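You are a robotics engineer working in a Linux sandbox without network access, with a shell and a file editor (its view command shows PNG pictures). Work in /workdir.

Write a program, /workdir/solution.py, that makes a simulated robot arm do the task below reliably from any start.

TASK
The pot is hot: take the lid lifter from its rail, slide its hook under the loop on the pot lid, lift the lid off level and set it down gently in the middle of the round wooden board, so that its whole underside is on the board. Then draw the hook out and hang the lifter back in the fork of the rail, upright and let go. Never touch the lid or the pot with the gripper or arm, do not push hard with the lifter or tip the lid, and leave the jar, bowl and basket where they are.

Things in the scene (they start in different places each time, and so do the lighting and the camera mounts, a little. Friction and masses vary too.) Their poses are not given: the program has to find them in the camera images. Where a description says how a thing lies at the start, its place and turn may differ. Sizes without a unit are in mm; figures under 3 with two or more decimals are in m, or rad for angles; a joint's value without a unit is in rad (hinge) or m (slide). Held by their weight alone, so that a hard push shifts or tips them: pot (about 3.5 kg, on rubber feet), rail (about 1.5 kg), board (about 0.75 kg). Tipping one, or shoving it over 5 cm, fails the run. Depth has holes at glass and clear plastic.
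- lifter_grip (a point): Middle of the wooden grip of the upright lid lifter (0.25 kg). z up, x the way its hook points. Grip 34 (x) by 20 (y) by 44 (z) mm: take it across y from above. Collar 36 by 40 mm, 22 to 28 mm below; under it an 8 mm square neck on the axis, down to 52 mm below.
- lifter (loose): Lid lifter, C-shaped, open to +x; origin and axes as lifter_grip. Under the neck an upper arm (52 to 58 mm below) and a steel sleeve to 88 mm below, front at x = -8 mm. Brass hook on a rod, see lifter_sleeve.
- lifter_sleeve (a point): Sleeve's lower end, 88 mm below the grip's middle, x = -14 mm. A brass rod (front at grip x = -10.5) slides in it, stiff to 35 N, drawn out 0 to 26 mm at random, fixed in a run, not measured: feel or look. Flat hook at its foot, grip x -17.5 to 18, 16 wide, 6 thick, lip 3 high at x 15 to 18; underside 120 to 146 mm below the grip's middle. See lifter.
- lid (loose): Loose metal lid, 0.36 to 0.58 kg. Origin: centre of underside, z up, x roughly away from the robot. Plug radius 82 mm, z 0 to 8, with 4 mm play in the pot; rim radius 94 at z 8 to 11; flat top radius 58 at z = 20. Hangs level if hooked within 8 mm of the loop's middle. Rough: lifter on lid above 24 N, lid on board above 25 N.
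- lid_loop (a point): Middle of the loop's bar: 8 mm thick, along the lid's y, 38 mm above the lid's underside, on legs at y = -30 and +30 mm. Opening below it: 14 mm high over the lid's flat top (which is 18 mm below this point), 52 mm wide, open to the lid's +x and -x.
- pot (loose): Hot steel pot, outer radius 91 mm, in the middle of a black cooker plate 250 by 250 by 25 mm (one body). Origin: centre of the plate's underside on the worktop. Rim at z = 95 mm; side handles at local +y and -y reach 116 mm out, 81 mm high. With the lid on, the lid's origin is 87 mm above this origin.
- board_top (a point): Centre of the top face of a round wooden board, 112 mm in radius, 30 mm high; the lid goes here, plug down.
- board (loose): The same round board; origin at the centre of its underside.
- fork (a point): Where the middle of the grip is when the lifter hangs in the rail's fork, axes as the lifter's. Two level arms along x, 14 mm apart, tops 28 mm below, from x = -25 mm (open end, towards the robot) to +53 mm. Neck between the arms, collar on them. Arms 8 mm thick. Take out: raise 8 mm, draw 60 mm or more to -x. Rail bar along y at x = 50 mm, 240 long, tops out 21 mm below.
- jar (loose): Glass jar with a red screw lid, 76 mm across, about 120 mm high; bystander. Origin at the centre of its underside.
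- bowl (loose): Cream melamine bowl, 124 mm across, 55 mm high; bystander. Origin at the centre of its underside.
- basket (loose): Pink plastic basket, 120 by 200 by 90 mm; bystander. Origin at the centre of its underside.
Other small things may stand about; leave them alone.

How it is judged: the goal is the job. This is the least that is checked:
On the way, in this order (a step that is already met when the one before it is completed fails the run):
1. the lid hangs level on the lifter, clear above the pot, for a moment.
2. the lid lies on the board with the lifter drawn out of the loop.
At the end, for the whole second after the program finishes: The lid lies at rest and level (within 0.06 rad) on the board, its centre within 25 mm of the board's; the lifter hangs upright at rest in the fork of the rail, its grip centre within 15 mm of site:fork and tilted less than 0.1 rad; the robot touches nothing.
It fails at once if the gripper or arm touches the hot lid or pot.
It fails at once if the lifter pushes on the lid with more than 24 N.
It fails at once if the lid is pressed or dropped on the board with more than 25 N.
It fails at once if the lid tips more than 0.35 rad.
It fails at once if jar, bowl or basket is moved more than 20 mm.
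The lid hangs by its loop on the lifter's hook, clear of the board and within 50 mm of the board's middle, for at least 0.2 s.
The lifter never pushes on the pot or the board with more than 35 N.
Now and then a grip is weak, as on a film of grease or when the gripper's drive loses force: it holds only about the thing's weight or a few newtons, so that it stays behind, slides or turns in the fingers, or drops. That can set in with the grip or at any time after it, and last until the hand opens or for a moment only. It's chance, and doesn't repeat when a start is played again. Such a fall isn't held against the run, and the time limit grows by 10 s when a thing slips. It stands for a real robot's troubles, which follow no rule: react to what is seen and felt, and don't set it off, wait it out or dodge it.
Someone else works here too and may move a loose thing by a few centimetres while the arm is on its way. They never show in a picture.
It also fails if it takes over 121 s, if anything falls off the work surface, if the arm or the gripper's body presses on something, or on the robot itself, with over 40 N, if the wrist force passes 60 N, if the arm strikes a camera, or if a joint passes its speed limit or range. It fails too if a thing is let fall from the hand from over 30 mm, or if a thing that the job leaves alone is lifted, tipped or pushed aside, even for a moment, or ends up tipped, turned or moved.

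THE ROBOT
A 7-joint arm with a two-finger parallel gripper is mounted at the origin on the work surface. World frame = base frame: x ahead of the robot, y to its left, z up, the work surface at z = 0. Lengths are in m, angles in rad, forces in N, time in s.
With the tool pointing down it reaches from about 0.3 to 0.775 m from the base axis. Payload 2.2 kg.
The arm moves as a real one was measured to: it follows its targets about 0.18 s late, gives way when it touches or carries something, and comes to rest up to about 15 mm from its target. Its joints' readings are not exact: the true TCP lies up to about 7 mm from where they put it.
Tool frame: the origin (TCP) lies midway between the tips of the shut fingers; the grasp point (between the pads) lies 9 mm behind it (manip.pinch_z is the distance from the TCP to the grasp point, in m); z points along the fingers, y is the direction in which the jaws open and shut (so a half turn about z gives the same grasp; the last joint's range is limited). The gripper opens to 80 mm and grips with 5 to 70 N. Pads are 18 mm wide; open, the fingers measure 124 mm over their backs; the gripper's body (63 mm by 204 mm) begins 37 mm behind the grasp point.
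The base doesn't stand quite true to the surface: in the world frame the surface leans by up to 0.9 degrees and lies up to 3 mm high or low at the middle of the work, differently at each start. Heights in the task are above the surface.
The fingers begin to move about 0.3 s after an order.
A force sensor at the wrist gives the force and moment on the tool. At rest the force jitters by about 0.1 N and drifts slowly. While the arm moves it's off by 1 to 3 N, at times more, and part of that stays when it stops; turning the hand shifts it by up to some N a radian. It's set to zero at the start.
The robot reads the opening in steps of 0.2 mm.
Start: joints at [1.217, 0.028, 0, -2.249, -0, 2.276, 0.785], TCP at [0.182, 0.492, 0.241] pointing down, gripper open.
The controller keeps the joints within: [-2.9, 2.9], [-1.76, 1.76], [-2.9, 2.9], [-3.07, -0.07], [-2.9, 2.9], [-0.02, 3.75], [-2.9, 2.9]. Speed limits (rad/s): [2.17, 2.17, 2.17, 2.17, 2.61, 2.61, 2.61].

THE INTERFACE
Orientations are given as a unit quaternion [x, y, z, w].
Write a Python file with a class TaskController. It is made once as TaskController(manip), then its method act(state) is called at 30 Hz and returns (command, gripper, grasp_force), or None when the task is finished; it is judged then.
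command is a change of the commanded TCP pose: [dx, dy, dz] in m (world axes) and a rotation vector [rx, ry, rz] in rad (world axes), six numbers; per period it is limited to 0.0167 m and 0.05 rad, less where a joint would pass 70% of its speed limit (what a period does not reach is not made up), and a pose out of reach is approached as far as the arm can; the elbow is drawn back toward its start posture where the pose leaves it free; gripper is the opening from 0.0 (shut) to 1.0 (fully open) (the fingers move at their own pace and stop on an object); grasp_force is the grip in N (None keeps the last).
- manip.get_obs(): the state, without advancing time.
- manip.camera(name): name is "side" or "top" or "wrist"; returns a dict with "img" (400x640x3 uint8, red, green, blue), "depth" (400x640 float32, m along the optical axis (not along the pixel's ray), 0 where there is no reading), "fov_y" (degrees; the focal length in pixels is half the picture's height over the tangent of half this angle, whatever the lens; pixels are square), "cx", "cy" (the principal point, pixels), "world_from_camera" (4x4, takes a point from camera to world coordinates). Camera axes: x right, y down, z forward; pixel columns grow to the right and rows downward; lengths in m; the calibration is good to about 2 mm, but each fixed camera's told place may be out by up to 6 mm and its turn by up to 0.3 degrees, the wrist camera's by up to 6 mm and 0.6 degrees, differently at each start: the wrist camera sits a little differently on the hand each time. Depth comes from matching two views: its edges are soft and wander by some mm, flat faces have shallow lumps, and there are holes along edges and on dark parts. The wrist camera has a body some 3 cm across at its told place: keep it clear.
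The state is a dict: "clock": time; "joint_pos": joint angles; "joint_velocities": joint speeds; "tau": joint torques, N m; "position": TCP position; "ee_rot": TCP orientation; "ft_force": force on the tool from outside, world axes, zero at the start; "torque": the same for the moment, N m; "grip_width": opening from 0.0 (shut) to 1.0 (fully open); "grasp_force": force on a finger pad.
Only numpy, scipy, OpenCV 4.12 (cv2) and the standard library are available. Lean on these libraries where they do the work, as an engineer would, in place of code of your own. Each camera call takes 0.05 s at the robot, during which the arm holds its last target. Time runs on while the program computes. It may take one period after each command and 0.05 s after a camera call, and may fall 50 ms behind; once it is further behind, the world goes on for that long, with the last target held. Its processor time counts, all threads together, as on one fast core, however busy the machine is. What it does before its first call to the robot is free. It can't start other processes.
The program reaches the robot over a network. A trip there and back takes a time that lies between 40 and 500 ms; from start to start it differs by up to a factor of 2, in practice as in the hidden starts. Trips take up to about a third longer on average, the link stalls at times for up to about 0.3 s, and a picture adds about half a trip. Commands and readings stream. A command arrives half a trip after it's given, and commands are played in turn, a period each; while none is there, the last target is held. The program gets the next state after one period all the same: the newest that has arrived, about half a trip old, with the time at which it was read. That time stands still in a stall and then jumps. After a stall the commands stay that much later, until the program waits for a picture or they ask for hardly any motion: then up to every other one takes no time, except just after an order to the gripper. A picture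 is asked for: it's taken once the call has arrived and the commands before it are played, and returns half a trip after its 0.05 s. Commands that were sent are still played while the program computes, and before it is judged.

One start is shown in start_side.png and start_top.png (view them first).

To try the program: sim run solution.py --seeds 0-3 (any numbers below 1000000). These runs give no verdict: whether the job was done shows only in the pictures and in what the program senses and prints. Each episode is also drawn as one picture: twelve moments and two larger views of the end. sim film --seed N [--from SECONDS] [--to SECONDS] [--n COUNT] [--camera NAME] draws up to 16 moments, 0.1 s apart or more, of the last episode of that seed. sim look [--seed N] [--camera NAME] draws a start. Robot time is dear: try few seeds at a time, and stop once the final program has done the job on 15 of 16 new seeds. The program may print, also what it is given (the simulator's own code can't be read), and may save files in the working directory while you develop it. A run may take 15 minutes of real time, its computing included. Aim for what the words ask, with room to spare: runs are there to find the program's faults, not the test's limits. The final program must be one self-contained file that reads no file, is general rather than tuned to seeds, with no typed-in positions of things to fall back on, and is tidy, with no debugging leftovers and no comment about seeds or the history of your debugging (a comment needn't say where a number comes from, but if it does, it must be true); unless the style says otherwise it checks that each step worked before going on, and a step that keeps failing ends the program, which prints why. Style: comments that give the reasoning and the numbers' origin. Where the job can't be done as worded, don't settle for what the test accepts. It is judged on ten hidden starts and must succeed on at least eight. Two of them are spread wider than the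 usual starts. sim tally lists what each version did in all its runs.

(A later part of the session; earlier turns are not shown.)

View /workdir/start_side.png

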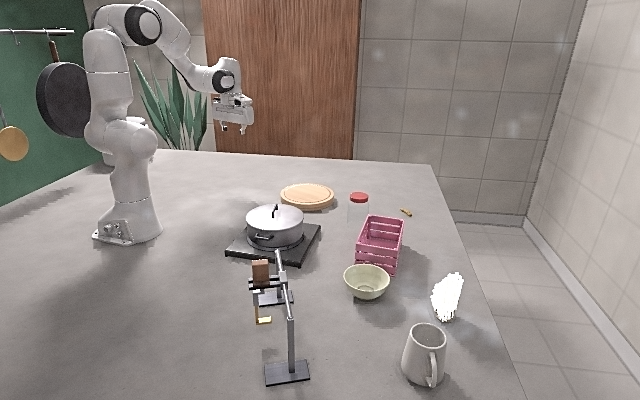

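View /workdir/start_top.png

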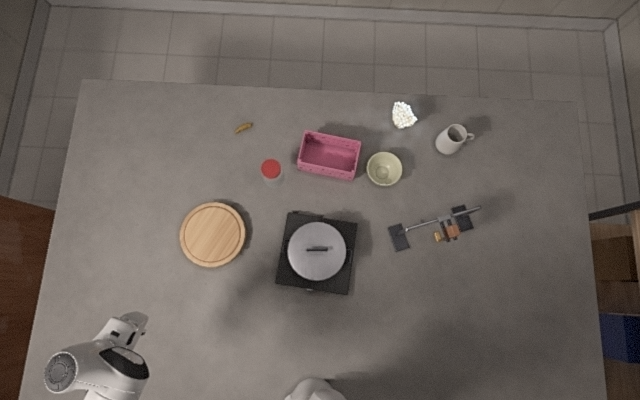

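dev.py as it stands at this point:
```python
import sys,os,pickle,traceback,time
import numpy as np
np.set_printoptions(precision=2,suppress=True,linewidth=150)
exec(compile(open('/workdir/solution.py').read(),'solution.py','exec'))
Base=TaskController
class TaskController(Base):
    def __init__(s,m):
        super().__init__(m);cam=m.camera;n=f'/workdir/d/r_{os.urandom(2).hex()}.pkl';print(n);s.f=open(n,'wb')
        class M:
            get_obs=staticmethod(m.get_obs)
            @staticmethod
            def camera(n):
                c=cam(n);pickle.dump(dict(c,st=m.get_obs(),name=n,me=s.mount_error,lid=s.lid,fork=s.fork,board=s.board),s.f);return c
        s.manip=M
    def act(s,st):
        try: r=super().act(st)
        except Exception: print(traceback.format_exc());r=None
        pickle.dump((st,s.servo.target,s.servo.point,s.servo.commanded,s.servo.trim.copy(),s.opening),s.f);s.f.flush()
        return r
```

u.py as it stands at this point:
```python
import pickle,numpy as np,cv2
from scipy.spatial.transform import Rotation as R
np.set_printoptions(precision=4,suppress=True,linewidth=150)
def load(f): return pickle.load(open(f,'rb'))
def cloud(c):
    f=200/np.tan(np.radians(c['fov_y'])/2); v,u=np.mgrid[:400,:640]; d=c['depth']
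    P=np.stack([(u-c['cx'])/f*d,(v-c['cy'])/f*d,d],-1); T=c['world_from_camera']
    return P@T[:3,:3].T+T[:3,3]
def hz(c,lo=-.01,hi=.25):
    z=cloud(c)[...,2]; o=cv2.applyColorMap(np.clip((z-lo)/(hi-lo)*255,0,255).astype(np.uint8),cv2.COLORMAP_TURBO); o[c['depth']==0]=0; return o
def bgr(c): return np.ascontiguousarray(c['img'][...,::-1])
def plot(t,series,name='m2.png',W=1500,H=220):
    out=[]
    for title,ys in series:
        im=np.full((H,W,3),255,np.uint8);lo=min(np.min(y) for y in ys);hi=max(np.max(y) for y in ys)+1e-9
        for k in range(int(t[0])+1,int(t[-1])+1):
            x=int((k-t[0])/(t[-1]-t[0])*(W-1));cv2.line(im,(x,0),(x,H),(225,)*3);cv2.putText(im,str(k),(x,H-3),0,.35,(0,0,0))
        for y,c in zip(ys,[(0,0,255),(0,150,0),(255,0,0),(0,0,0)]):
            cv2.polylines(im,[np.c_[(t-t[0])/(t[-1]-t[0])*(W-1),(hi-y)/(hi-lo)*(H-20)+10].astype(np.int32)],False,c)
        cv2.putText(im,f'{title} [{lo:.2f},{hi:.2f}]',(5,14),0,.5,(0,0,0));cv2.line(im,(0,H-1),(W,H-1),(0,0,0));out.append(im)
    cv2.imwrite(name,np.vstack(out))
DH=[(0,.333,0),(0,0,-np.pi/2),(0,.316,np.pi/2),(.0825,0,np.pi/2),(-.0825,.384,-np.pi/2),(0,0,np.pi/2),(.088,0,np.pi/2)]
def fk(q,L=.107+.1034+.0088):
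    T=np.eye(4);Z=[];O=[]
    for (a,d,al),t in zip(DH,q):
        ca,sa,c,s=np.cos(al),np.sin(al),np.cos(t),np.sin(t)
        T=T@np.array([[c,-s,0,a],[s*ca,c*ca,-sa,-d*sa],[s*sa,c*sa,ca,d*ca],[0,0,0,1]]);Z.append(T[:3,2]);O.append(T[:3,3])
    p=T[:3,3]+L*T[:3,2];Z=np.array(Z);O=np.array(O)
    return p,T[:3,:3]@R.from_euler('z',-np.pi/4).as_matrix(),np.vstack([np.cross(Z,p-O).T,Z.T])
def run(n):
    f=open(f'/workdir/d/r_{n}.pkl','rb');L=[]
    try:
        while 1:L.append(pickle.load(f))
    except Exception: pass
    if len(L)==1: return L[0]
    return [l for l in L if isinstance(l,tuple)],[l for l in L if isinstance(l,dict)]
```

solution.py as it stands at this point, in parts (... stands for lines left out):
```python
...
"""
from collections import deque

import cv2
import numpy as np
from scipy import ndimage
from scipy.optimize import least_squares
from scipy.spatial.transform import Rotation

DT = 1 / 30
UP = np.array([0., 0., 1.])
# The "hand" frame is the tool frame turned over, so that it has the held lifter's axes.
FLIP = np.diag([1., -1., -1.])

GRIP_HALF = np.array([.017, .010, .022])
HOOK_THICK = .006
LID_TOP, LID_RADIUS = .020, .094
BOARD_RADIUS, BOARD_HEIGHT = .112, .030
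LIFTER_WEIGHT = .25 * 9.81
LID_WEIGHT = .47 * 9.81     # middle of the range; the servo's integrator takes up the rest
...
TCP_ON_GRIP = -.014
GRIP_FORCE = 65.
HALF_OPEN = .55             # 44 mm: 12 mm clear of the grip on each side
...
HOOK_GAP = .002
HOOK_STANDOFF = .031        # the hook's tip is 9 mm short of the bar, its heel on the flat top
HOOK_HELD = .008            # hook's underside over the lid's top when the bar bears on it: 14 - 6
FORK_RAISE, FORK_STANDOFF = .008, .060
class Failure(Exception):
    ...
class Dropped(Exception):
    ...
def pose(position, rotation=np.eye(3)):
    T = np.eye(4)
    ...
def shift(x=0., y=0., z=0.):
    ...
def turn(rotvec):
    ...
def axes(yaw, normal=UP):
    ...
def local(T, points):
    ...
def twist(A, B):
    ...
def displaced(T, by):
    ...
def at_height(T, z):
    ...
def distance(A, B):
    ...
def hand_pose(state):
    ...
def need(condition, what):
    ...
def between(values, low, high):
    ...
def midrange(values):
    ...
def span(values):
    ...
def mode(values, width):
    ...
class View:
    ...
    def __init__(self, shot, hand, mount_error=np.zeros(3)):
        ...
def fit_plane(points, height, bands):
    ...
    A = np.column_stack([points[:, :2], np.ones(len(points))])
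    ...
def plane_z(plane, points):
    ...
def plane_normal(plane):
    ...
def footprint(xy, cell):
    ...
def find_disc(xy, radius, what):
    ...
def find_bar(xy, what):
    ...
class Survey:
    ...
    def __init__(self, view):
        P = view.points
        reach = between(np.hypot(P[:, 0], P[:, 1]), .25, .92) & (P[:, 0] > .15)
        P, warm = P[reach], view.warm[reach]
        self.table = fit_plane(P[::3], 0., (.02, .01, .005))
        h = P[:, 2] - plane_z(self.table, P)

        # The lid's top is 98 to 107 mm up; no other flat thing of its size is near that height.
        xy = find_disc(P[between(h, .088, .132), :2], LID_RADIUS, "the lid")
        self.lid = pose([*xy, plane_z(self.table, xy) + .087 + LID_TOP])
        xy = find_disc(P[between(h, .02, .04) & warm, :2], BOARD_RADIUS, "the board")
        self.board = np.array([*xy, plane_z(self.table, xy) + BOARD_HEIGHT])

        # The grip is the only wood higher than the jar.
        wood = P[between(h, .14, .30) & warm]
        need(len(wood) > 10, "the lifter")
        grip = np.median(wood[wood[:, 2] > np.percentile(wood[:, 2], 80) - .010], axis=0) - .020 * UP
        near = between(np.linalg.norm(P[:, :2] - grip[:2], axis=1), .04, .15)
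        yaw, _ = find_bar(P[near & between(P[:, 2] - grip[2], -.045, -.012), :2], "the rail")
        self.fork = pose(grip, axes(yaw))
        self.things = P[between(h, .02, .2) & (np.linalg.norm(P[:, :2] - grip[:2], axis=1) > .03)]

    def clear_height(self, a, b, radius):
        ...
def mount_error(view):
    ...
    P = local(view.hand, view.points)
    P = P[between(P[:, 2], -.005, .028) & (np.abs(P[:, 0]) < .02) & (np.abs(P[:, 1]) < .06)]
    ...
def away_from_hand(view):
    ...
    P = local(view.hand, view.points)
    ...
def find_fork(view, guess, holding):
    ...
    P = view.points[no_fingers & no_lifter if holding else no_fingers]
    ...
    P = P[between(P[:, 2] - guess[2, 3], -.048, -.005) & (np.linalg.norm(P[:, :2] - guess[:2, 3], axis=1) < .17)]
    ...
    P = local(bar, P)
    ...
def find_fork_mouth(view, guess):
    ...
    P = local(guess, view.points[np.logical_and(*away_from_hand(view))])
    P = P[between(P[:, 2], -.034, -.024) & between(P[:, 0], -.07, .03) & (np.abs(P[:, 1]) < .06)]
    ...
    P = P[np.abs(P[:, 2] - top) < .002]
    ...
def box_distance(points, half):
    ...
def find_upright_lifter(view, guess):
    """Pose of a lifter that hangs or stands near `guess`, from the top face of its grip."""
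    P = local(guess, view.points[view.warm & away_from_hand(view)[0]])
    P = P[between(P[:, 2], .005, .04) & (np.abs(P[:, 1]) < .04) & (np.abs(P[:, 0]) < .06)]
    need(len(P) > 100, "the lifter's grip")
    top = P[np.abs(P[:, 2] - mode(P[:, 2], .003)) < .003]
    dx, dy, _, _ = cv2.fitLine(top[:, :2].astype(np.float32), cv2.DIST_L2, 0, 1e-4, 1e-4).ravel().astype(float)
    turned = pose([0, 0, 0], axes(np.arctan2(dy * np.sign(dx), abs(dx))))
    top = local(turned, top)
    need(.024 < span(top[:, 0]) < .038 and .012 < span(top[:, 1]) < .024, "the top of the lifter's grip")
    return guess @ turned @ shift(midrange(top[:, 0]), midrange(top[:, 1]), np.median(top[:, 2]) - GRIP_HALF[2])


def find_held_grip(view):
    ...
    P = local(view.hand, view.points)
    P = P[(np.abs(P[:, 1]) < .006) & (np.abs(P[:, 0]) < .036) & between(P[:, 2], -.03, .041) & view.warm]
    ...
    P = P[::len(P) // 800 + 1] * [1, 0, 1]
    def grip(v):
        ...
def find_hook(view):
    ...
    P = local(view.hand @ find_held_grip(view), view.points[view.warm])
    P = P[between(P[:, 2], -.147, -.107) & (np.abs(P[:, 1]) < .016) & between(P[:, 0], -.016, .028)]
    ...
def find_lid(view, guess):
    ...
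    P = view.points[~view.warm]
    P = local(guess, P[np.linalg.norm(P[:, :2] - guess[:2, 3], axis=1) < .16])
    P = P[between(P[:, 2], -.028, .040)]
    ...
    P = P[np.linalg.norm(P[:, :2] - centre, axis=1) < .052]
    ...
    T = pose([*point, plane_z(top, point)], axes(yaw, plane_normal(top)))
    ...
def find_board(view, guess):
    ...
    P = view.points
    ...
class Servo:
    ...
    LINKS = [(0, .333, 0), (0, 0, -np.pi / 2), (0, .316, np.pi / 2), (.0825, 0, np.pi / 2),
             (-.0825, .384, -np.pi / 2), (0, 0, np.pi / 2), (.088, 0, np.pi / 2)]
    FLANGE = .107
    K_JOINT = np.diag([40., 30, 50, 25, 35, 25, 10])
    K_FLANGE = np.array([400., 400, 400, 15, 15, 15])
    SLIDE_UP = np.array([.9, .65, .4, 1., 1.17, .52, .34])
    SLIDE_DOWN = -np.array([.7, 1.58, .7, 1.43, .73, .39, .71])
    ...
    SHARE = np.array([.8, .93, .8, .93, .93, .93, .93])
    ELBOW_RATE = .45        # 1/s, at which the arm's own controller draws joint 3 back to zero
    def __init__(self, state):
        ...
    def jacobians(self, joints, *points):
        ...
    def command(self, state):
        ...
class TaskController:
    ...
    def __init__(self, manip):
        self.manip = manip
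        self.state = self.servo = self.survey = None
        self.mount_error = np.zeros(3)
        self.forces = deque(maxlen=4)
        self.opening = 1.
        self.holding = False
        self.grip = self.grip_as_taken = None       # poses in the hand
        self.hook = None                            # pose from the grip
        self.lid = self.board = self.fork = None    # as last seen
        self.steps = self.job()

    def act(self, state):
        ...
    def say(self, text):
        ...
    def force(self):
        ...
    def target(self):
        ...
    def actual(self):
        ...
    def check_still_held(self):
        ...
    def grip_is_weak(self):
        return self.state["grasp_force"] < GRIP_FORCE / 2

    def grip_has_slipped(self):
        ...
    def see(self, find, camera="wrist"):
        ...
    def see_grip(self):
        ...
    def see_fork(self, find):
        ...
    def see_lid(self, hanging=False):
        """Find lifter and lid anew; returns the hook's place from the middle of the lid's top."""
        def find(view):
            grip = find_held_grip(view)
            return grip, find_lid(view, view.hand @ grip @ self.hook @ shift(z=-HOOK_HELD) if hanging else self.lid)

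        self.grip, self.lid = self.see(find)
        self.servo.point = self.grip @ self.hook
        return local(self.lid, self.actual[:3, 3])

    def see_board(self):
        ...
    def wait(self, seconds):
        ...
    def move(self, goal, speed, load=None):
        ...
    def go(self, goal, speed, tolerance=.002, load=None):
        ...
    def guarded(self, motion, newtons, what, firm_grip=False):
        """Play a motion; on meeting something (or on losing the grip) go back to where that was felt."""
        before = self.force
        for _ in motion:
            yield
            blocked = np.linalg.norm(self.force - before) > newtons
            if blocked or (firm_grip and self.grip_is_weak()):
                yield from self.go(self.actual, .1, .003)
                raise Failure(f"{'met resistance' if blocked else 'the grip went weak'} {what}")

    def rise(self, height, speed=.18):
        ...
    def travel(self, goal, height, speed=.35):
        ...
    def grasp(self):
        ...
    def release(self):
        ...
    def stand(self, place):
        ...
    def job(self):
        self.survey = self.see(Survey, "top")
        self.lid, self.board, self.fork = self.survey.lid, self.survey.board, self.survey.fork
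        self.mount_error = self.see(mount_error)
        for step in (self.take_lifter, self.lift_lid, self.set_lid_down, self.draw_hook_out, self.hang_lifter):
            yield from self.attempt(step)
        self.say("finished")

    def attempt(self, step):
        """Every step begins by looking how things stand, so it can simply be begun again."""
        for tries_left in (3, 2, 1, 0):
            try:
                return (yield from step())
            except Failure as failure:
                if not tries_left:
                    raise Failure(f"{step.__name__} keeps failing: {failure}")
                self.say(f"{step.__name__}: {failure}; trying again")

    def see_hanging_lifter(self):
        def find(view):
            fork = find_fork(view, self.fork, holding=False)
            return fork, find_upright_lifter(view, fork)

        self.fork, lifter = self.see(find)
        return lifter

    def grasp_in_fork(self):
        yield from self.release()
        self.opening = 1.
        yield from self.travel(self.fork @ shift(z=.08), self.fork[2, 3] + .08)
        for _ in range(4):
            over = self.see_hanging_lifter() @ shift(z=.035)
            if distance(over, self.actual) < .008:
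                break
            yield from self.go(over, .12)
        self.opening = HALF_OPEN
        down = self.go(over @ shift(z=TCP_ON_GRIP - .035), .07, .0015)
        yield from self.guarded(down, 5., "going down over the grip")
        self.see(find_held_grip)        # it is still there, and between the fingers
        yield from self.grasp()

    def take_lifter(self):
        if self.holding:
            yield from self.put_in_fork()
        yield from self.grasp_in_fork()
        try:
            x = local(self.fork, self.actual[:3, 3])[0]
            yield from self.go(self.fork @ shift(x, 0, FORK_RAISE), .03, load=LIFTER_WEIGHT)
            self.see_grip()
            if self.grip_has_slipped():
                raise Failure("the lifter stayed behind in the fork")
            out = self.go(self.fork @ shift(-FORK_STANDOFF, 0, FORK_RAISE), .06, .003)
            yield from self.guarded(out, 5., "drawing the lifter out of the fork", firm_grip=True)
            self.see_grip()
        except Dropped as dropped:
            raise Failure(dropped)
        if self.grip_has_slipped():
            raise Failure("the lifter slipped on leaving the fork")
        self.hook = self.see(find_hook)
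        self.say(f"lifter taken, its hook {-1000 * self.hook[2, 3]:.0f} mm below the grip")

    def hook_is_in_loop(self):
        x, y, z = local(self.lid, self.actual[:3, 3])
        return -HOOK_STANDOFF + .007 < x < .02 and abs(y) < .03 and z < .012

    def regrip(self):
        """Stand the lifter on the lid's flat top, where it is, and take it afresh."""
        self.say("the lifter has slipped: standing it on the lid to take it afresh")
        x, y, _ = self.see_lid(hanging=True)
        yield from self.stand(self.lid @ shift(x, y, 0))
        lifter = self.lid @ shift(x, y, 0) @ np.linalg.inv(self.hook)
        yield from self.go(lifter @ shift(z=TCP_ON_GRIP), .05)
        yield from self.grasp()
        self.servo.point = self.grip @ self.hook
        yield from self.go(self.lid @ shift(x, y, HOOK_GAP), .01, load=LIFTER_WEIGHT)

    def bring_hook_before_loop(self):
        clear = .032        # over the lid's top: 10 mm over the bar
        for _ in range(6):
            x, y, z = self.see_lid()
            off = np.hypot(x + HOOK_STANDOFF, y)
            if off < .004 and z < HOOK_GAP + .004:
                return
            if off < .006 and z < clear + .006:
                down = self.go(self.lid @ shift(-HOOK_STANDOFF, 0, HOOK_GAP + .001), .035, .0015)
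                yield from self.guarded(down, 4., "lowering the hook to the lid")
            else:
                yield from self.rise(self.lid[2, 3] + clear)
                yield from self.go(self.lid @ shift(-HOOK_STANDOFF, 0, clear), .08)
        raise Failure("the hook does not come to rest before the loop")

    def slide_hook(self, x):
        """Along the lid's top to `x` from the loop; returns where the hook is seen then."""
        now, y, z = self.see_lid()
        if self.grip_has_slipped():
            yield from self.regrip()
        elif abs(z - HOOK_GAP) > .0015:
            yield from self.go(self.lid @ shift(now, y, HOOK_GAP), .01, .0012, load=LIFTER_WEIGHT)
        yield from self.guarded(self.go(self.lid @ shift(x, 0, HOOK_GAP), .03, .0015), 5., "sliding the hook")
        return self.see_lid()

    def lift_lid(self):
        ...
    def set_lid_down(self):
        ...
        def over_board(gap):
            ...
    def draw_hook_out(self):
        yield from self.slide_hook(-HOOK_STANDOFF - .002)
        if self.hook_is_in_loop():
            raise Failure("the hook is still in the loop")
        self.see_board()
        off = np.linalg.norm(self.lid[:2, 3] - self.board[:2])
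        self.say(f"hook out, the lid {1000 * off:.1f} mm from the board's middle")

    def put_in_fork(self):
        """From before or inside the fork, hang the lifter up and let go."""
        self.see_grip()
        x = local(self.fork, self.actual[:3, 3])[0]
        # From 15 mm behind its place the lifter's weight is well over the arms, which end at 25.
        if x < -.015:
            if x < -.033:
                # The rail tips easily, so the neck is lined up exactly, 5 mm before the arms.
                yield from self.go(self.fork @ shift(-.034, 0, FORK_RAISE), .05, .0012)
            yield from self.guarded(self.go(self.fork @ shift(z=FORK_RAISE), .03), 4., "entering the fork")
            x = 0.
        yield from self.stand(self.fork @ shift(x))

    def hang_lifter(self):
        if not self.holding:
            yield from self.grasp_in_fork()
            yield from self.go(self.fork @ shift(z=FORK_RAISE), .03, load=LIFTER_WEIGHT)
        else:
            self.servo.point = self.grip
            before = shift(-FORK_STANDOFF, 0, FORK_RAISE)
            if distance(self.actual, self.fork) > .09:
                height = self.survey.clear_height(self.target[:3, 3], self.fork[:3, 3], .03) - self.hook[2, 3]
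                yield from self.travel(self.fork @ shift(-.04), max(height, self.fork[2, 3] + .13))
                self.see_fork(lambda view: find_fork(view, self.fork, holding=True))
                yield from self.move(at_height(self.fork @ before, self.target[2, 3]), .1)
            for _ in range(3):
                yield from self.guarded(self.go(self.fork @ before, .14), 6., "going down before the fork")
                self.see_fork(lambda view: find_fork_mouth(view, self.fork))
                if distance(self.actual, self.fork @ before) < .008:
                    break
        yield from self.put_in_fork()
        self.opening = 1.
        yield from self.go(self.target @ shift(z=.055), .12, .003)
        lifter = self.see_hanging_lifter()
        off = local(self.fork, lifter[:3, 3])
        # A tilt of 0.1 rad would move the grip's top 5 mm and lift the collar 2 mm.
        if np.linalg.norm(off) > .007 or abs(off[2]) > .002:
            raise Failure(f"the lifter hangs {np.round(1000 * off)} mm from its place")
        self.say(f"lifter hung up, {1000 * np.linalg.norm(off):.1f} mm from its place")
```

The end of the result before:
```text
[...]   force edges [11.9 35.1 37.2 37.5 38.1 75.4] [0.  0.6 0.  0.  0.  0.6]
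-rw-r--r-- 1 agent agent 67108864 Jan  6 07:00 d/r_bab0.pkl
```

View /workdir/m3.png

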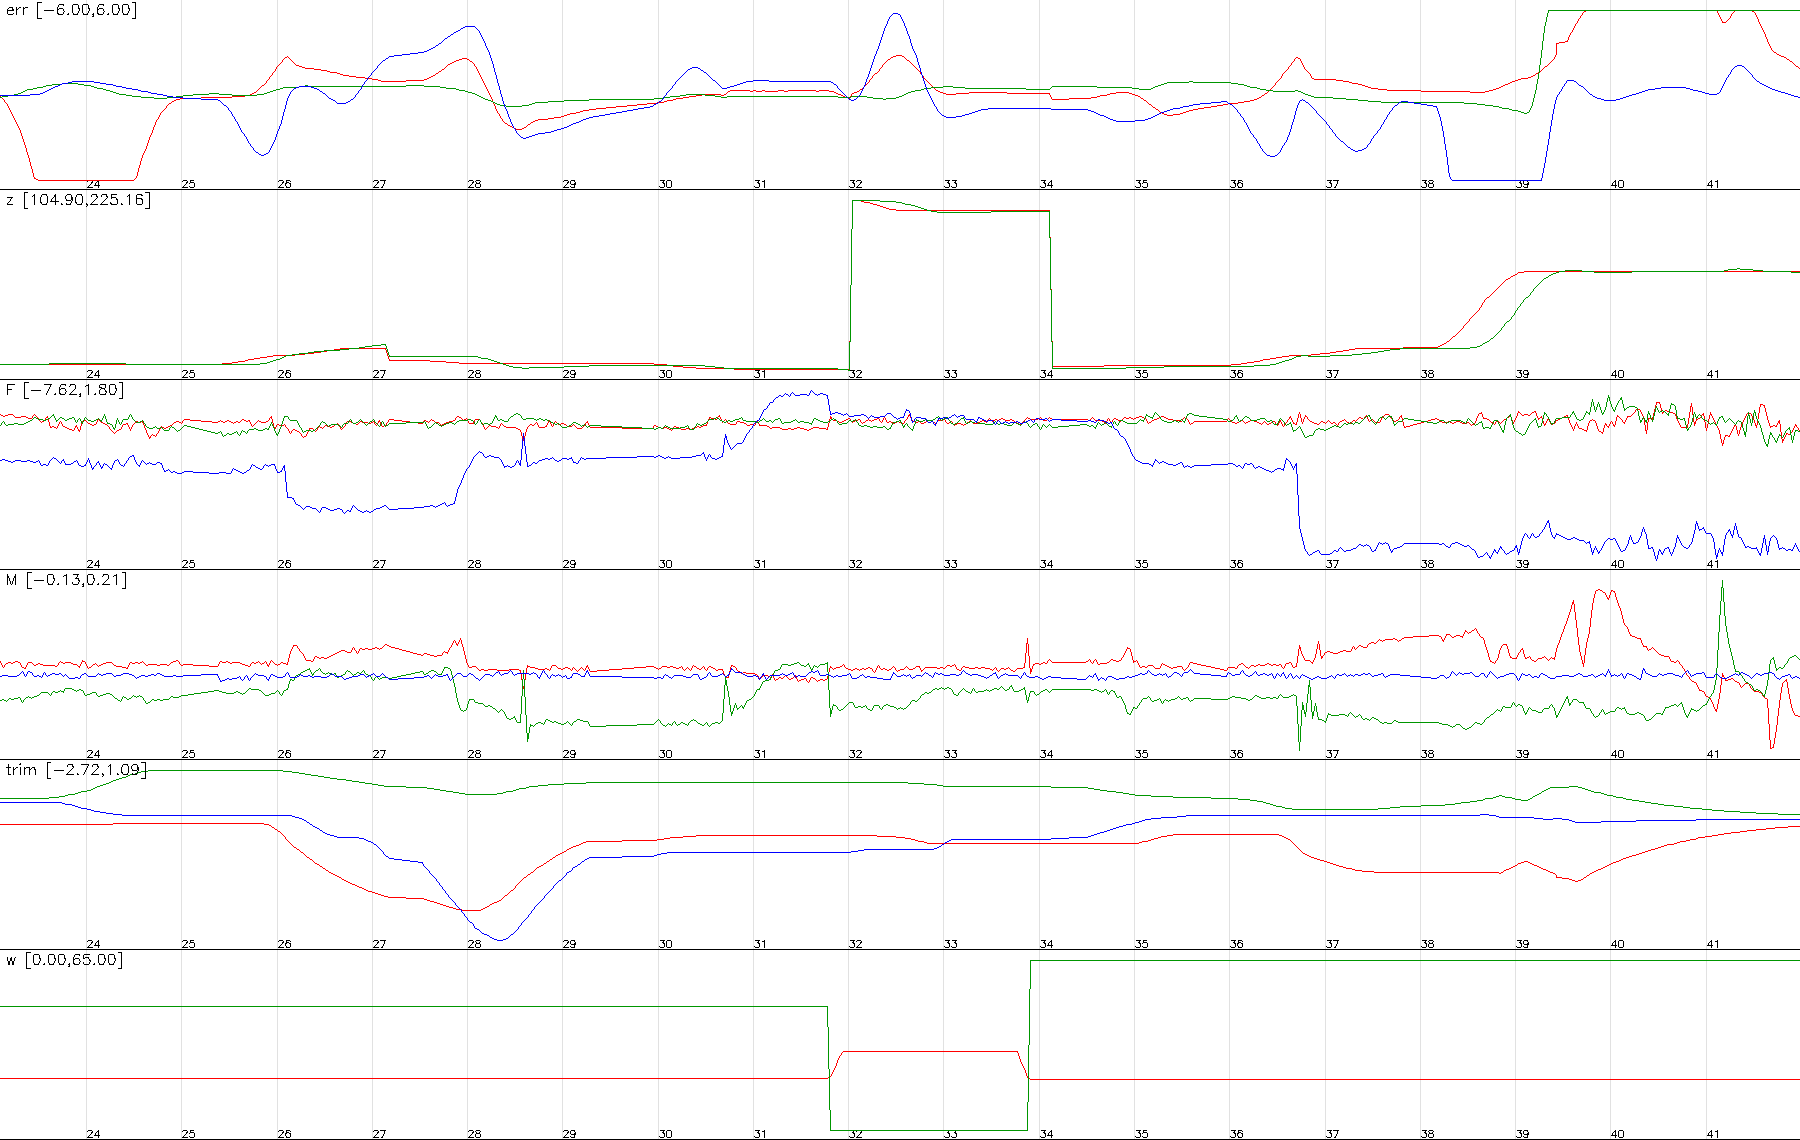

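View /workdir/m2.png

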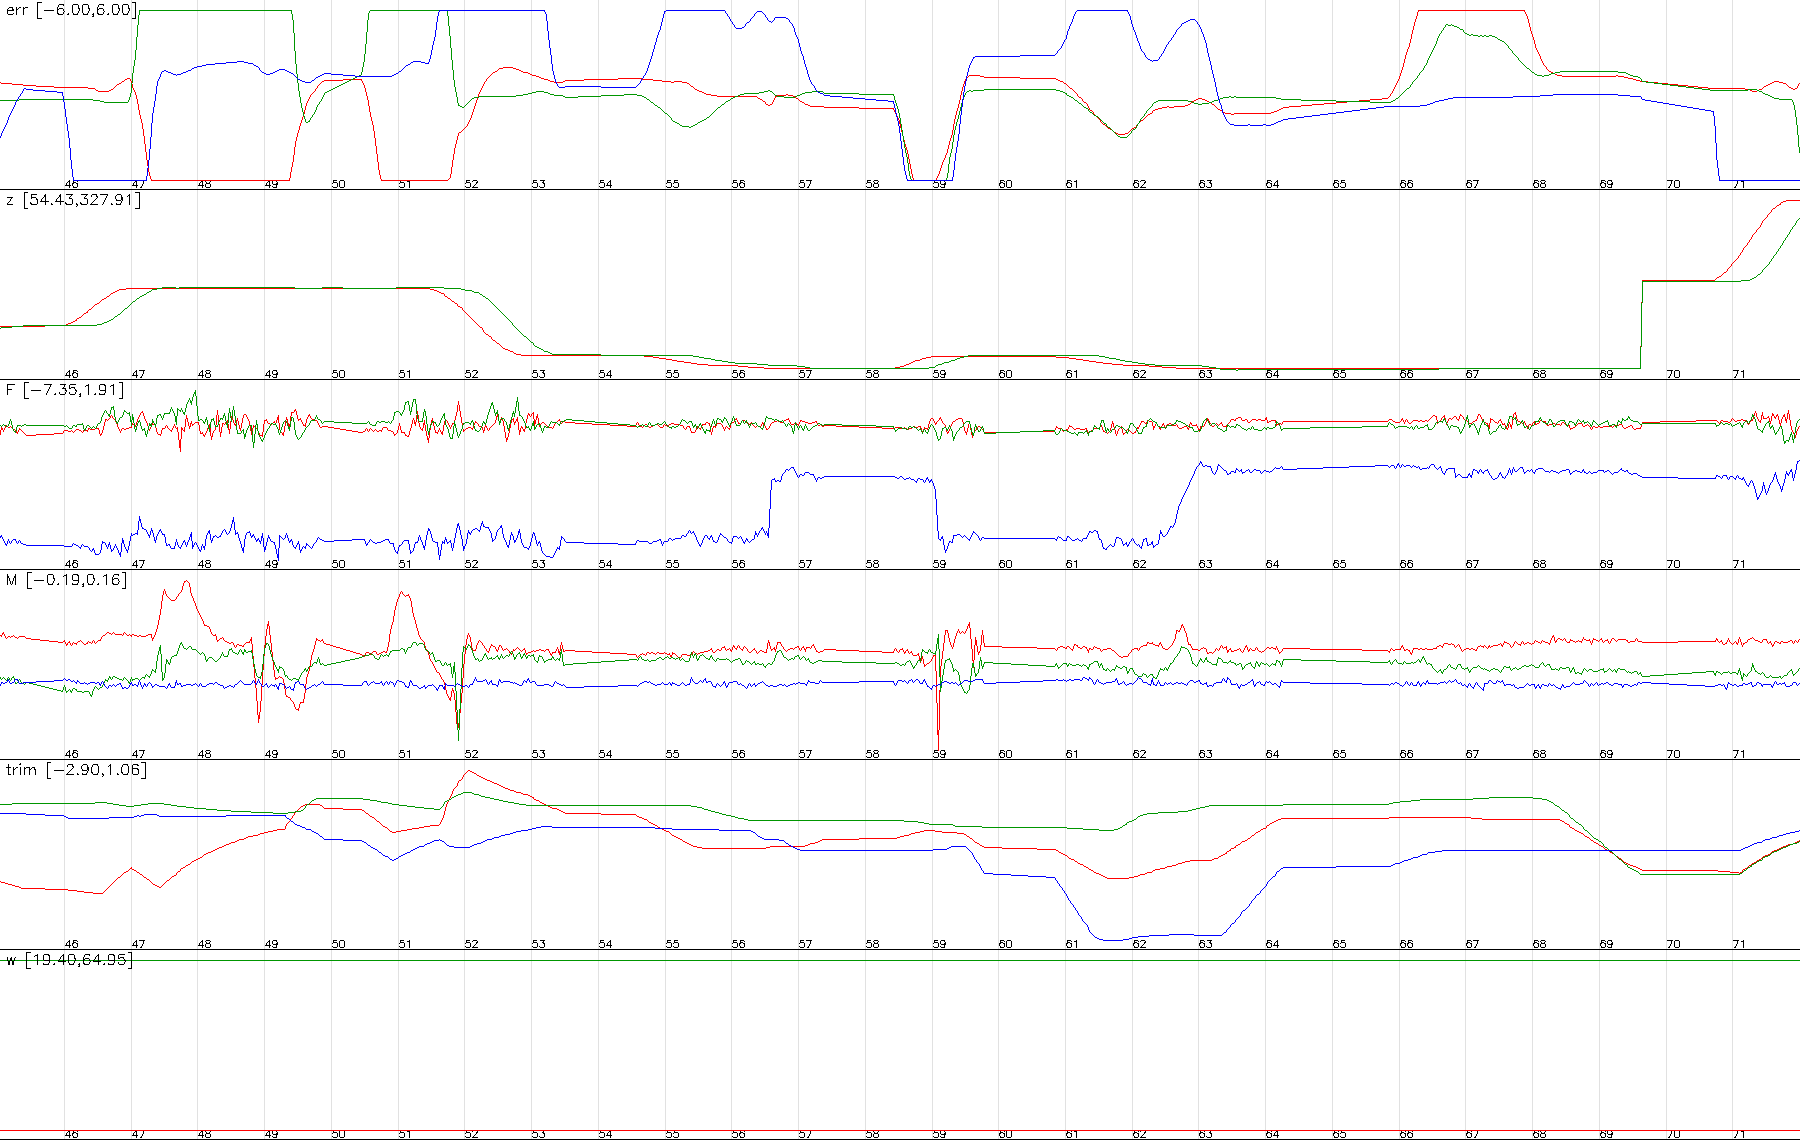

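```bash
cd /workdir; python3 - <<'E'
from u import *
for n in '8e73 c6a6 2c4d bab0 e400 4333 0813 58a1'.split():
    log,p=run(n);t=np.array([l[0]['clock'] for l in log]);gf=np.array([l[0]['grasp_force'] for l in log]);op=np.array([l[5] for l in log])
    o=[];last=0
    for a,g in zip(t,gf):
        if abs(g-last)>1.5:o.append(f'{a:.2f}:{g:.0f}');last=g
    print(n,' '.join(o))
E
python3 - <<'E'
s=open('/workdir/solution.py').read()
def rep(a,b,new):
    global s
    i=s.index(a);j=s.index(b,i) if b else len(s);s=s[:i]+new+s[j:]
def sub(a,b):
    global s
    assert s.count(a)==1,a
    s=s.replace(a,b)
sub('''        return self.state["grasp_force"] < GRIP_FORCE / 2
''','''        """A sound grip reads the ordered force to about 1 N."""
        return self.state["grasp_force"] < GRIP_FORCE - 4.
''')
sub("from scipy.spatial.transform","from scipy.spatial import KDTree\nfrom scipy.spatial.transform")
sub('''        grip = np.median(wood[''','''        wood = wood[max(KDTree(wood).query_ball_point(wood, .03), key=len)]
        grip = np.median(wood[''')
sub("    return guess @ turned @ shift(midrange(top[:, 0]), midrange(top[:, 1]), np.median(top[:, 2]) - GRIP_HALF[2])",
'''    # The camera looks from the front, so the depth blurs the back edge but not the front one.
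    front = np.percentile(top[:, 0], 98)
    return guess @ turned @ shift(front - GRIP_HALF[0], midrange(top[:, 1]), np.median(top[:, 2]) - GRIP_HALF[2])''')
sub("for tries_left in (3, 2, 1, 0):","for tries_left in reversed(range(6)):")
rep("    def grasp_in_fork","    def hook_is_in_loop",'''    def reach_for_lifter(self):
        """Bring the open fingers from above to either side of the grip."""
        yield from self.release()
        self.opening = 1.
        yield from self.travel(self.fork @ shift(z=.08), self.fork[2, 3] + .08)
        for _ in range(4):
            over = self.see_hanging_lifter() @ shift(z=.035)
            if distance(over, self.actual) < .008:
                break
            yield from self.go(over, .12)
        self.opening = HALF_OPEN
        down = self.go(over @ shift(z=TCP_ON_GRIP - .035), .07, .0015)
        yield from self.guarded(down, 5., "going down over the grip")

    def raise_in_fork(self):
        """Grasp the hanging lifter (anew, if it is held already) and take its weight."""
        if self.holding:
            lifter = yield from self.put_in_fork()
            yield from self.go(lifter @ shift(z=TCP_ON_GRIP), .04)
        else:
            yield from self.reach_for_lifter()
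        self.see(find_held_grip)        # it is still there, and between the fingers
        yield from self.grasp()
        if self.grip_is_weak():
            raise Failure("the grip is weak")
        x = local(self.fork, self.actual[:3, 3])[0]
        yield from self.go(self.fork @ shift(x, 0, FORK_RAISE), .03, load=LIFTER_WEIGHT)
        self.see_grip()
        if self.grip_has_slipped():
            raise Failure("the grip is weak, or the lifter stayed behind in the fork")

    def take_lifter(self):
        try:
            yield from self.raise_in_fork()
            out = self.go(self.fork @ shift(-FORK_STANDOFF, 0, FORK_RAISE), .06, .003)
            yield from self.guarded(out, 5., "drawing the lifter out of the fork", firm_grip=True)
            self.grip, self.hook = self.see(lambda view: (find_held_grip(view), find_hook(view)))
        except Dropped as dropped:
            raise Failure(dropped)      # it may have stayed in the fork
        if self.grip_has_slipped():
            raise Failure("the lifter slipped on leaving the fork")
        self.say(f"lifter taken, its hook {-1000 * self.hook[2, 3]:.0f} mm below the grip")

''')
rep("    def regrip","    def bring_hook_before_loop",'''    def regrip(self, x, y):
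        """Stand the lifter on the lid's flat top and take it afresh, the fingers staying round it."""
        self.say("weak grip or slip: standing the lifter on the lid to take it afresh")
        place = self.lid @ shift(x, y)
        yield from self.stand(place)
        yield from self.go(place @ np.linalg.inv(self.hook) @ shift(z=TCP_ON_GRIP), .05)
        yield from self.grasp()
        self.servo.point = self.grip @ self.hook
        if not self.grip_is_weak():
            yield from self.go(place @ shift(z=HOOK_GAP), .01, load=LIFTER_WEIGHT)

''')
rep("    def slide_hook","    def put_in_fork",'''    def slide_hook(self, goal):
        """Slide along the lid's top to x = `goal` from the loop; returns where the hook is seen then."""
        x, y, z = self.see_lid()
        for tries_left in reversed(range(4)):
            if not self.grip_has_slipped():
                break
            if not tries_left:
                raise Failure("the grip stays weak")
            yield from self.regrip(x, y)
            x, y, z = self.see_lid()
        if abs(z - HOOK_GAP) > .0015:
            yield from self.go(self.lid @ shift(x, y, HOOK_GAP), .01, .0012, load=LIFTER_WEIGHT)
        slide = self.go(self.lid @ shift(goal, 0, HOOK_GAP), .03, .0015)
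        yield from self.guarded(slide, 5., "sliding the hook", firm_grip=True)
        place = self.see_lid()
        if self.grip_has_slipped():
            raise Failure("the lifter slipped while the hook slid")
        return place

    def take_lid_on_hook(self):
        """From before or in the loop, hook the resting lid and raise it a little."""
        x, y, _ = yield from self.slide_hook(-.001)
        # The bar has room from 6.5 mm behind the grip's axis to 11 mm before it; the lid hangs
        # level up to 8 mm to the side.
        if abs(x) > .005 or abs(y) > .004:
            raise Failure(f"the hook is {1000 * x:.0f}, {1000 * y:.0f} mm from the loop's middle")

        # At first only by 6 mm: a weak grip then slides without leaving the fingers.
        resting, force = self.lid, self.force
        yield from self.move(resting @ shift(x, y, HOOK_HELD + .001), .02, load=LIFTER_WEIGHT + LID_WEIGHT)
        yield from self.go(resting @ shift(x, y, HOOK_HELD + .006), .02, .003)
        self.see_lid(hanging=True)
        weight = force[2] - self.force[2]
        tilt = np.arccos(min(1., self.lid[:3, 2] @ resting[:3, 2]))
        slipped = self.grip_has_slipped()
        if slipped or weight < 2. or tilt > .1:        # the lightest lid weighs 3.5 N
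            self.lid = resting
            yield from self.go(resting @ shift(x, y, HOOK_GAP + .001), .015, load=LIFTER_WEIGHT)
            raise Failure("the lifter slid in the fingers" if slipped else
                          f"the lid does not hang level ({weight:.1f} N, {tilt:.2f} rad)")
        self.say(f"lid on the hook: {weight:.1f} N, {tilt:.2f} rad from level")

    def hook_lid(self):
        self.servo.point = self.grip @ self.hook
        if distance(self.actual, self.lid) > .1:
            height = self.survey.clear_height(self.target[:3, 3], self.lid[:3, 3], .03)
            yield from self.travel(self.lid @ shift(-HOOK_STANDOFF, 0, .055), height)
        if not self.hook_is_in_loop():
            yield from self.bring_hook_before_loop()
        yield from self.take_lid_on_hook()

    def over_board(self, gap):
        """The hook's pose with the lid hanging from it `gap` over the middle of the board."""
        x, y, _ = self.hook_on_lid
        return pose(self.board, self.target[:3, :3]) @ shift(x, y, LID_TOP + HOOK_HELD + gap)

    def carry_lid(self):
        height = self.survey.clear_height(self.target[:3, 3], self.board, LID_RADIUS) + LID_TOP + HOOK_HELD
        # Straight up, and on only when the lid is seen to hang clear.
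        yield from self.go(at_height(self.target, max(height, self.target[2, 3])), .12, .004)
        self.see_lid(hanging=True)
        if not self.hook_is_in_loop() or self.lid[2, 2] < np.cos(.15):
            raise Failure("the lid does not hang level on the hook")
        # From straight above the lid would hide the board, so the first look is 70 mm short.
        way = (self.board - self.target[:3, 3]) * [1, 1, 0]
        yield from self.travel(pose(-.07 * way / np.linalg.norm(way)) @ self.over_board(0), height, .22)
        self.see_board()
        yield from self.move(at_height(self.over_board(0), height), .15)

    def set_lid_down(self):
        if self.hook_on_lid[2] < HOOK_HELD - .002:      # it was set down, but not in the middle
            yield from self.take_lid_on_hook()
        for _ in range(4):
            yield from self.go(self.over_board(.014), .11 if self.target[2, 3] > self.board[2] + .06 else .05, .003)
            self.see_board()
            self.see_lid(hanging=True)
            if distance(self.over_board(.014), self.actual) < .008:
                break

        # The lid meets the board at the slow end of the first move.
        yield from self.move(self.over_board(0), .02)
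        yield from self.go(self.over_board(HOOK_GAP + .0005 - HOOK_HELD), .012, load=LIFTER_WEIGHT)
        self.see_lid(hanging=True)
        self.see_board()
        off = self.lid[:3, 3] - self.board - LID_TOP * UP
        # The rim overhangs the board from 18 mm off centre.
        if np.hypot(*off[:2]) > .010 or off[2] > .004:
            raise Failure(f"the lid does not rest in the middle of the board: {np.round(1000 * off)} mm off")
        self.say(f"lid on the board, {1000 * np.hypot(*off[:2]):.1f} mm from its middle")

    def draw_hook_out(self):
        yield from self.slide_hook(-HOOK_STANDOFF - .002)
        if self.hook_is_in_loop():
            raise Failure("the hook is still in the loop")
        self.see_board()
        off = np.linalg.norm(self.lid[:2, 3] - self.board[:2])
        if off > .015:
            self.say(f"the lid has shifted to {1000 * off:.0f} mm from the board's middle")
            yield from self.set_lid_down()
            raise Failure("the lid had to be set down anew")
        self.say(f"hook out, the lid {1000 * off:.1f} mm from the board's middle")

''')
sub('''        x, y, z = local(self.lid, self.actual[:3, 3])
        return -HOOK''','''        x, y, z = self.hook_on_lid
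        return -HOOK''')
sub('''        return local(self.lid, self.actual[:3, 3])
''','''        self.hook_on_lid = local(self.lid, self.actual[:3, 3])
        return self.hook_on_lid
''')
sub('''        self.steps = self.job()''','''        self.hook_on_lid = np.full(3, np.inf)       # from the middle of the lid's top, as last seen
        self.steps = self.job()''')
sub('''        for step in (self.take_lifter, self.lift_lid, self.set_lid_down, self.draw_hook_out, self.hang_lifter):''','''        for step in (self.take_lifter, self.hook_lid, self.carry_lid, self.set_lid_down,
                     self.draw_hook_out, self.hang_lifter):''')
sub('''        """From before or inside the fork, hang the lifter up and let go."""''','''        """From before or inside the fork, hang the lifter up and let go; returns where it hangs."""''')
sub('''        yield from self.stand(self.fork @ shift(x))
''','''        yield from self.stand(self.fork @ shift(x))
        return self.fork @ shift(x)
''')
sub('''            yield from self.grasp_in_fork()
            yield from self.go(self.fork @ shift(z=FORK_RAISE), .03, load=LIFTER_WEIGHT)
''','''            yield from self.raise_in_fork()
            yield from self.go(self.fork @ shift(z=FORK_RAISE), .03)
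''')
sub("self.fork @ shift(-.04), max","self.fork @ shift(-.03), max")
sub('''            if blocked or (firm_grip and self.grip_is_weak()):
                yield from self.go(self.actual, .1, .003)''','''            if blocked or (firm_grip and self.grip_is_weak()):
                yield from self.go(self.actual if blocked else self.target, .1, .003)''')
sub('''        """Play a motion; on meeting something (or on losing the grip) go back to where that was felt."""''','''        """Play a motion; on meeting something, go back to where it was felt. A weak grip just stops it."""''')
open('/workdir/solution.py','w').write(s)
E
cd /workdir; rm d/r_*; python3 - <<'E'
s=open('dev.py').read()
s=s.replace("c=cam(n);pickle.dump(dict(c,","c=cam(n);pickle.dump(dict(c,depth=np.minimum(c['depth']*2e4,65535).astype(np.uint16),img=c['img'] if s.f.tell()<5e7 else c['img'][:1,:1],")
open('dev.py','w').write(s)
s=open('u.py').read()
s=s.replace("[l for l in L if isinstance(l,dict)]","[dict(l,depth=l['depth']/np.float32(2e4)) for l in L if isinstance(l,dict) and l['img'].shape[0]>1]")
open('u.py','w').write(s)
E
time sim run dev.py --seeds 14-21 | grep -v drawn
```

```text
8e73 10.38:65 59.00:1
c6a6 11.21:65 58.76:0
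2c4d 10.53:56 10.58:65 59.83:0
bab0 11.81:65 12.00:45 12.05:33 17.27:8 17.30:0 25.90:65
e400 9.82:2 9.85:65 10.05:16 10.07:10 10.59:8 18.64:0 27.48:65
4333 10.51:65 12.68:48 31.81:0 33.91:65 68.43:0
0813 11.12:65 11.32:22 11.35:15 11.75:13 19.66:0 27.07:65 73.63:0
58a1 11.99:65 12.82:57 12.98:55 35.12:0 37.27:65 37.50:37 37.53:19 37.97:15 38.10:65 75.41:0
seed 14: ran (67.51 s)
  peaks (forces smoothed over 0.04 s; joint_speed as a share of its limit): {'wrist_N': 8.71, 'joint_speed': 0.28}
  printed:
    /workdir/d/r_e5cd.pkl
      15.1 s  lifter taken, its hook 143 mm below the grip
      29.2 s  lid on the hook: 5.7 N, 0.01 rad from level
      43.1 s  lid on the board, 1.0 mm from its middle
      48.3 s  hook out, the lid 1.4 mm from the board's middle
      66.0 s  lifter hung up, 1.4 mm from its place
      66.0 s  finished
seed 15: ran (60.97 s)
  peaks (forces smoothed over 0.04 s; joint_speed as a share of its limit): {'wrist_N': 7.67, 'joint_speed': 0.3}
  printed:
    /workdir/d/r_d0db.pkl
      15.2 s  lifter taken, its hook 132 mm below the grip
      27.2 s  lid on the hook: 4.0 N, 0.01 rad from level
      38.6 s  lid on the board, 0.8 mm from its middle
      42.9 s  hook out, the lid 1.3 mm from the board's middle
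      59.6 s  lifter hung up, 1.5 mm from its place
      59.6 s  finished
seed 16: ran (66.32 s, 0.05 s of it while the program computed)
  peaks (forces smoothed over 0.04 s; joint_speed as a share of its limit): {'wrist_N': 6.87, 'joint_speed': 0.32}; upsets: ['board was moved 20 mm at 36.3 s']
  printed:
    /workdir/d/r_ecf3.pkl
      16.5 s  lifter taken, its hook 127 mm below the grip
      29.6 s  lid on the hook: 3.6 N, 0.00 rad from level
      44.1 s  lid on the board, 1.1 mm from its middle
      47.6 s  hook out, the lid 1.2 mm from the board's middle
      64.9 s  lifter hung up, 1.5 mm from its place
      64.9 s  finished
seed 17: ran (69.86 s, 0.05 s of it while the program computed)
  peaks (forces smoothed over 0.04 s; joint_speed as a share of its limit): {'wrist_N': 8.0, 'joint_speed': 0.29}
  printed:
    /workdir/d/r_0159.pkl
      15.7 s  lifter taken, its hook 132 mm below the grip
      30.3 s  lid on the hook: 4.6 N, 0.00 rad from level
      43.5 s  lid on the board, 0.6 mm from its middle
      50.1 s  hook out, the lid 1.4 mm from the board's middle
      68.4 s  lifter hung up, 1.1 mm from its place
      68.4 s  finished
seed 18: ran (68.91 s)
  peaks (forces smoothed over 0.04 s; joint_speed as a share of its limit): {'wrist_N': 7.29, 'joint_speed': 0.28}; upsets: ['board was moved 35 mm at 37.4 s']
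  printed:
    /workdir/d/r_aa6e.pkl
      16.5 s  lifter taken, its hook 136 mm below the grip
      29.8 s  lid on the hook: 4.4 N, 0.00 rad from level
      45.3 s  lid on the board, 1.1 mm from its middle
      49.1 s  hook out, the lid 0.8 mm from the board's middle
      67.5 s  lifter hung up, 1.7 mm from its place
      67.5 s  finished
seed 19: ran (59.77 s)
  peaks (forces smoothed over 0.04 s; joint_speed as a share of its limit): {'wrist_N': 7.78, 'joint_speed': 0.23}
  printed:
    /workdir/d/r_c841.pkl
      13.5 s  lifter taken, its hook 122 mm below the grip
      25.8 s  lid on the hook: 4.9 N, 0.01 rad from level
      36.8 s  lid on the board, 0.6 mm from its middle
      41.2 s  hook out, the lid 0.6 mm from the board's middle
      58.4 s  lifter hung up, 1.8 mm from its place
      58.4 s  finished
seed 20: ran (63.33 s)
  peaks (forces smoothed over 0.04 s; joint_speed as a share of its limit): {'wrist_N': 8.21, 'joint_speed': 0.37}; upsets: ['board was moved 26 mm at 33.4 s']
  printed:
    /workdir/d/r_62ba.pkl
      14.4 s  lifter taken, its hook 135 mm below the grip
      27.1 s  lid on the hook: 4.7 N, 0.06 rad from level
      40.8 s  lid on the board, 1.4 mm from its middle
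      45.6 s  hook out, the lid 1.0 mm from the board's middle
      61.9 s  lifter hung up, 1.5 mm from its place
      61.9 s  finished
seed 21: ran (60.47 s, 0.06 s of it while the program computed)
  peaks (forces smoothed over 0.04 s; joint_speed as a share of its limit): {'wrist_N': 7.82, 'joint_speed': 0.29}
  printed:
    /workdir/d/r_8133.pkl
      13.8 s  lifter taken, its hook 137 mm below the grip
      26.6 s  lid on the hook: 4.8 N, 0.02 rad from level
      37.5 s  lid on the board, 1.2 mm from its middle
      41.8 s  hook out, the lid 1.6 mm from the board's middle
      59.1 s  lifter hung up, 2.1 mm from its place
      59.1 s  finished
8 run

real	6m43.875s
user	0m0.077s
sys	0m0.024s
```

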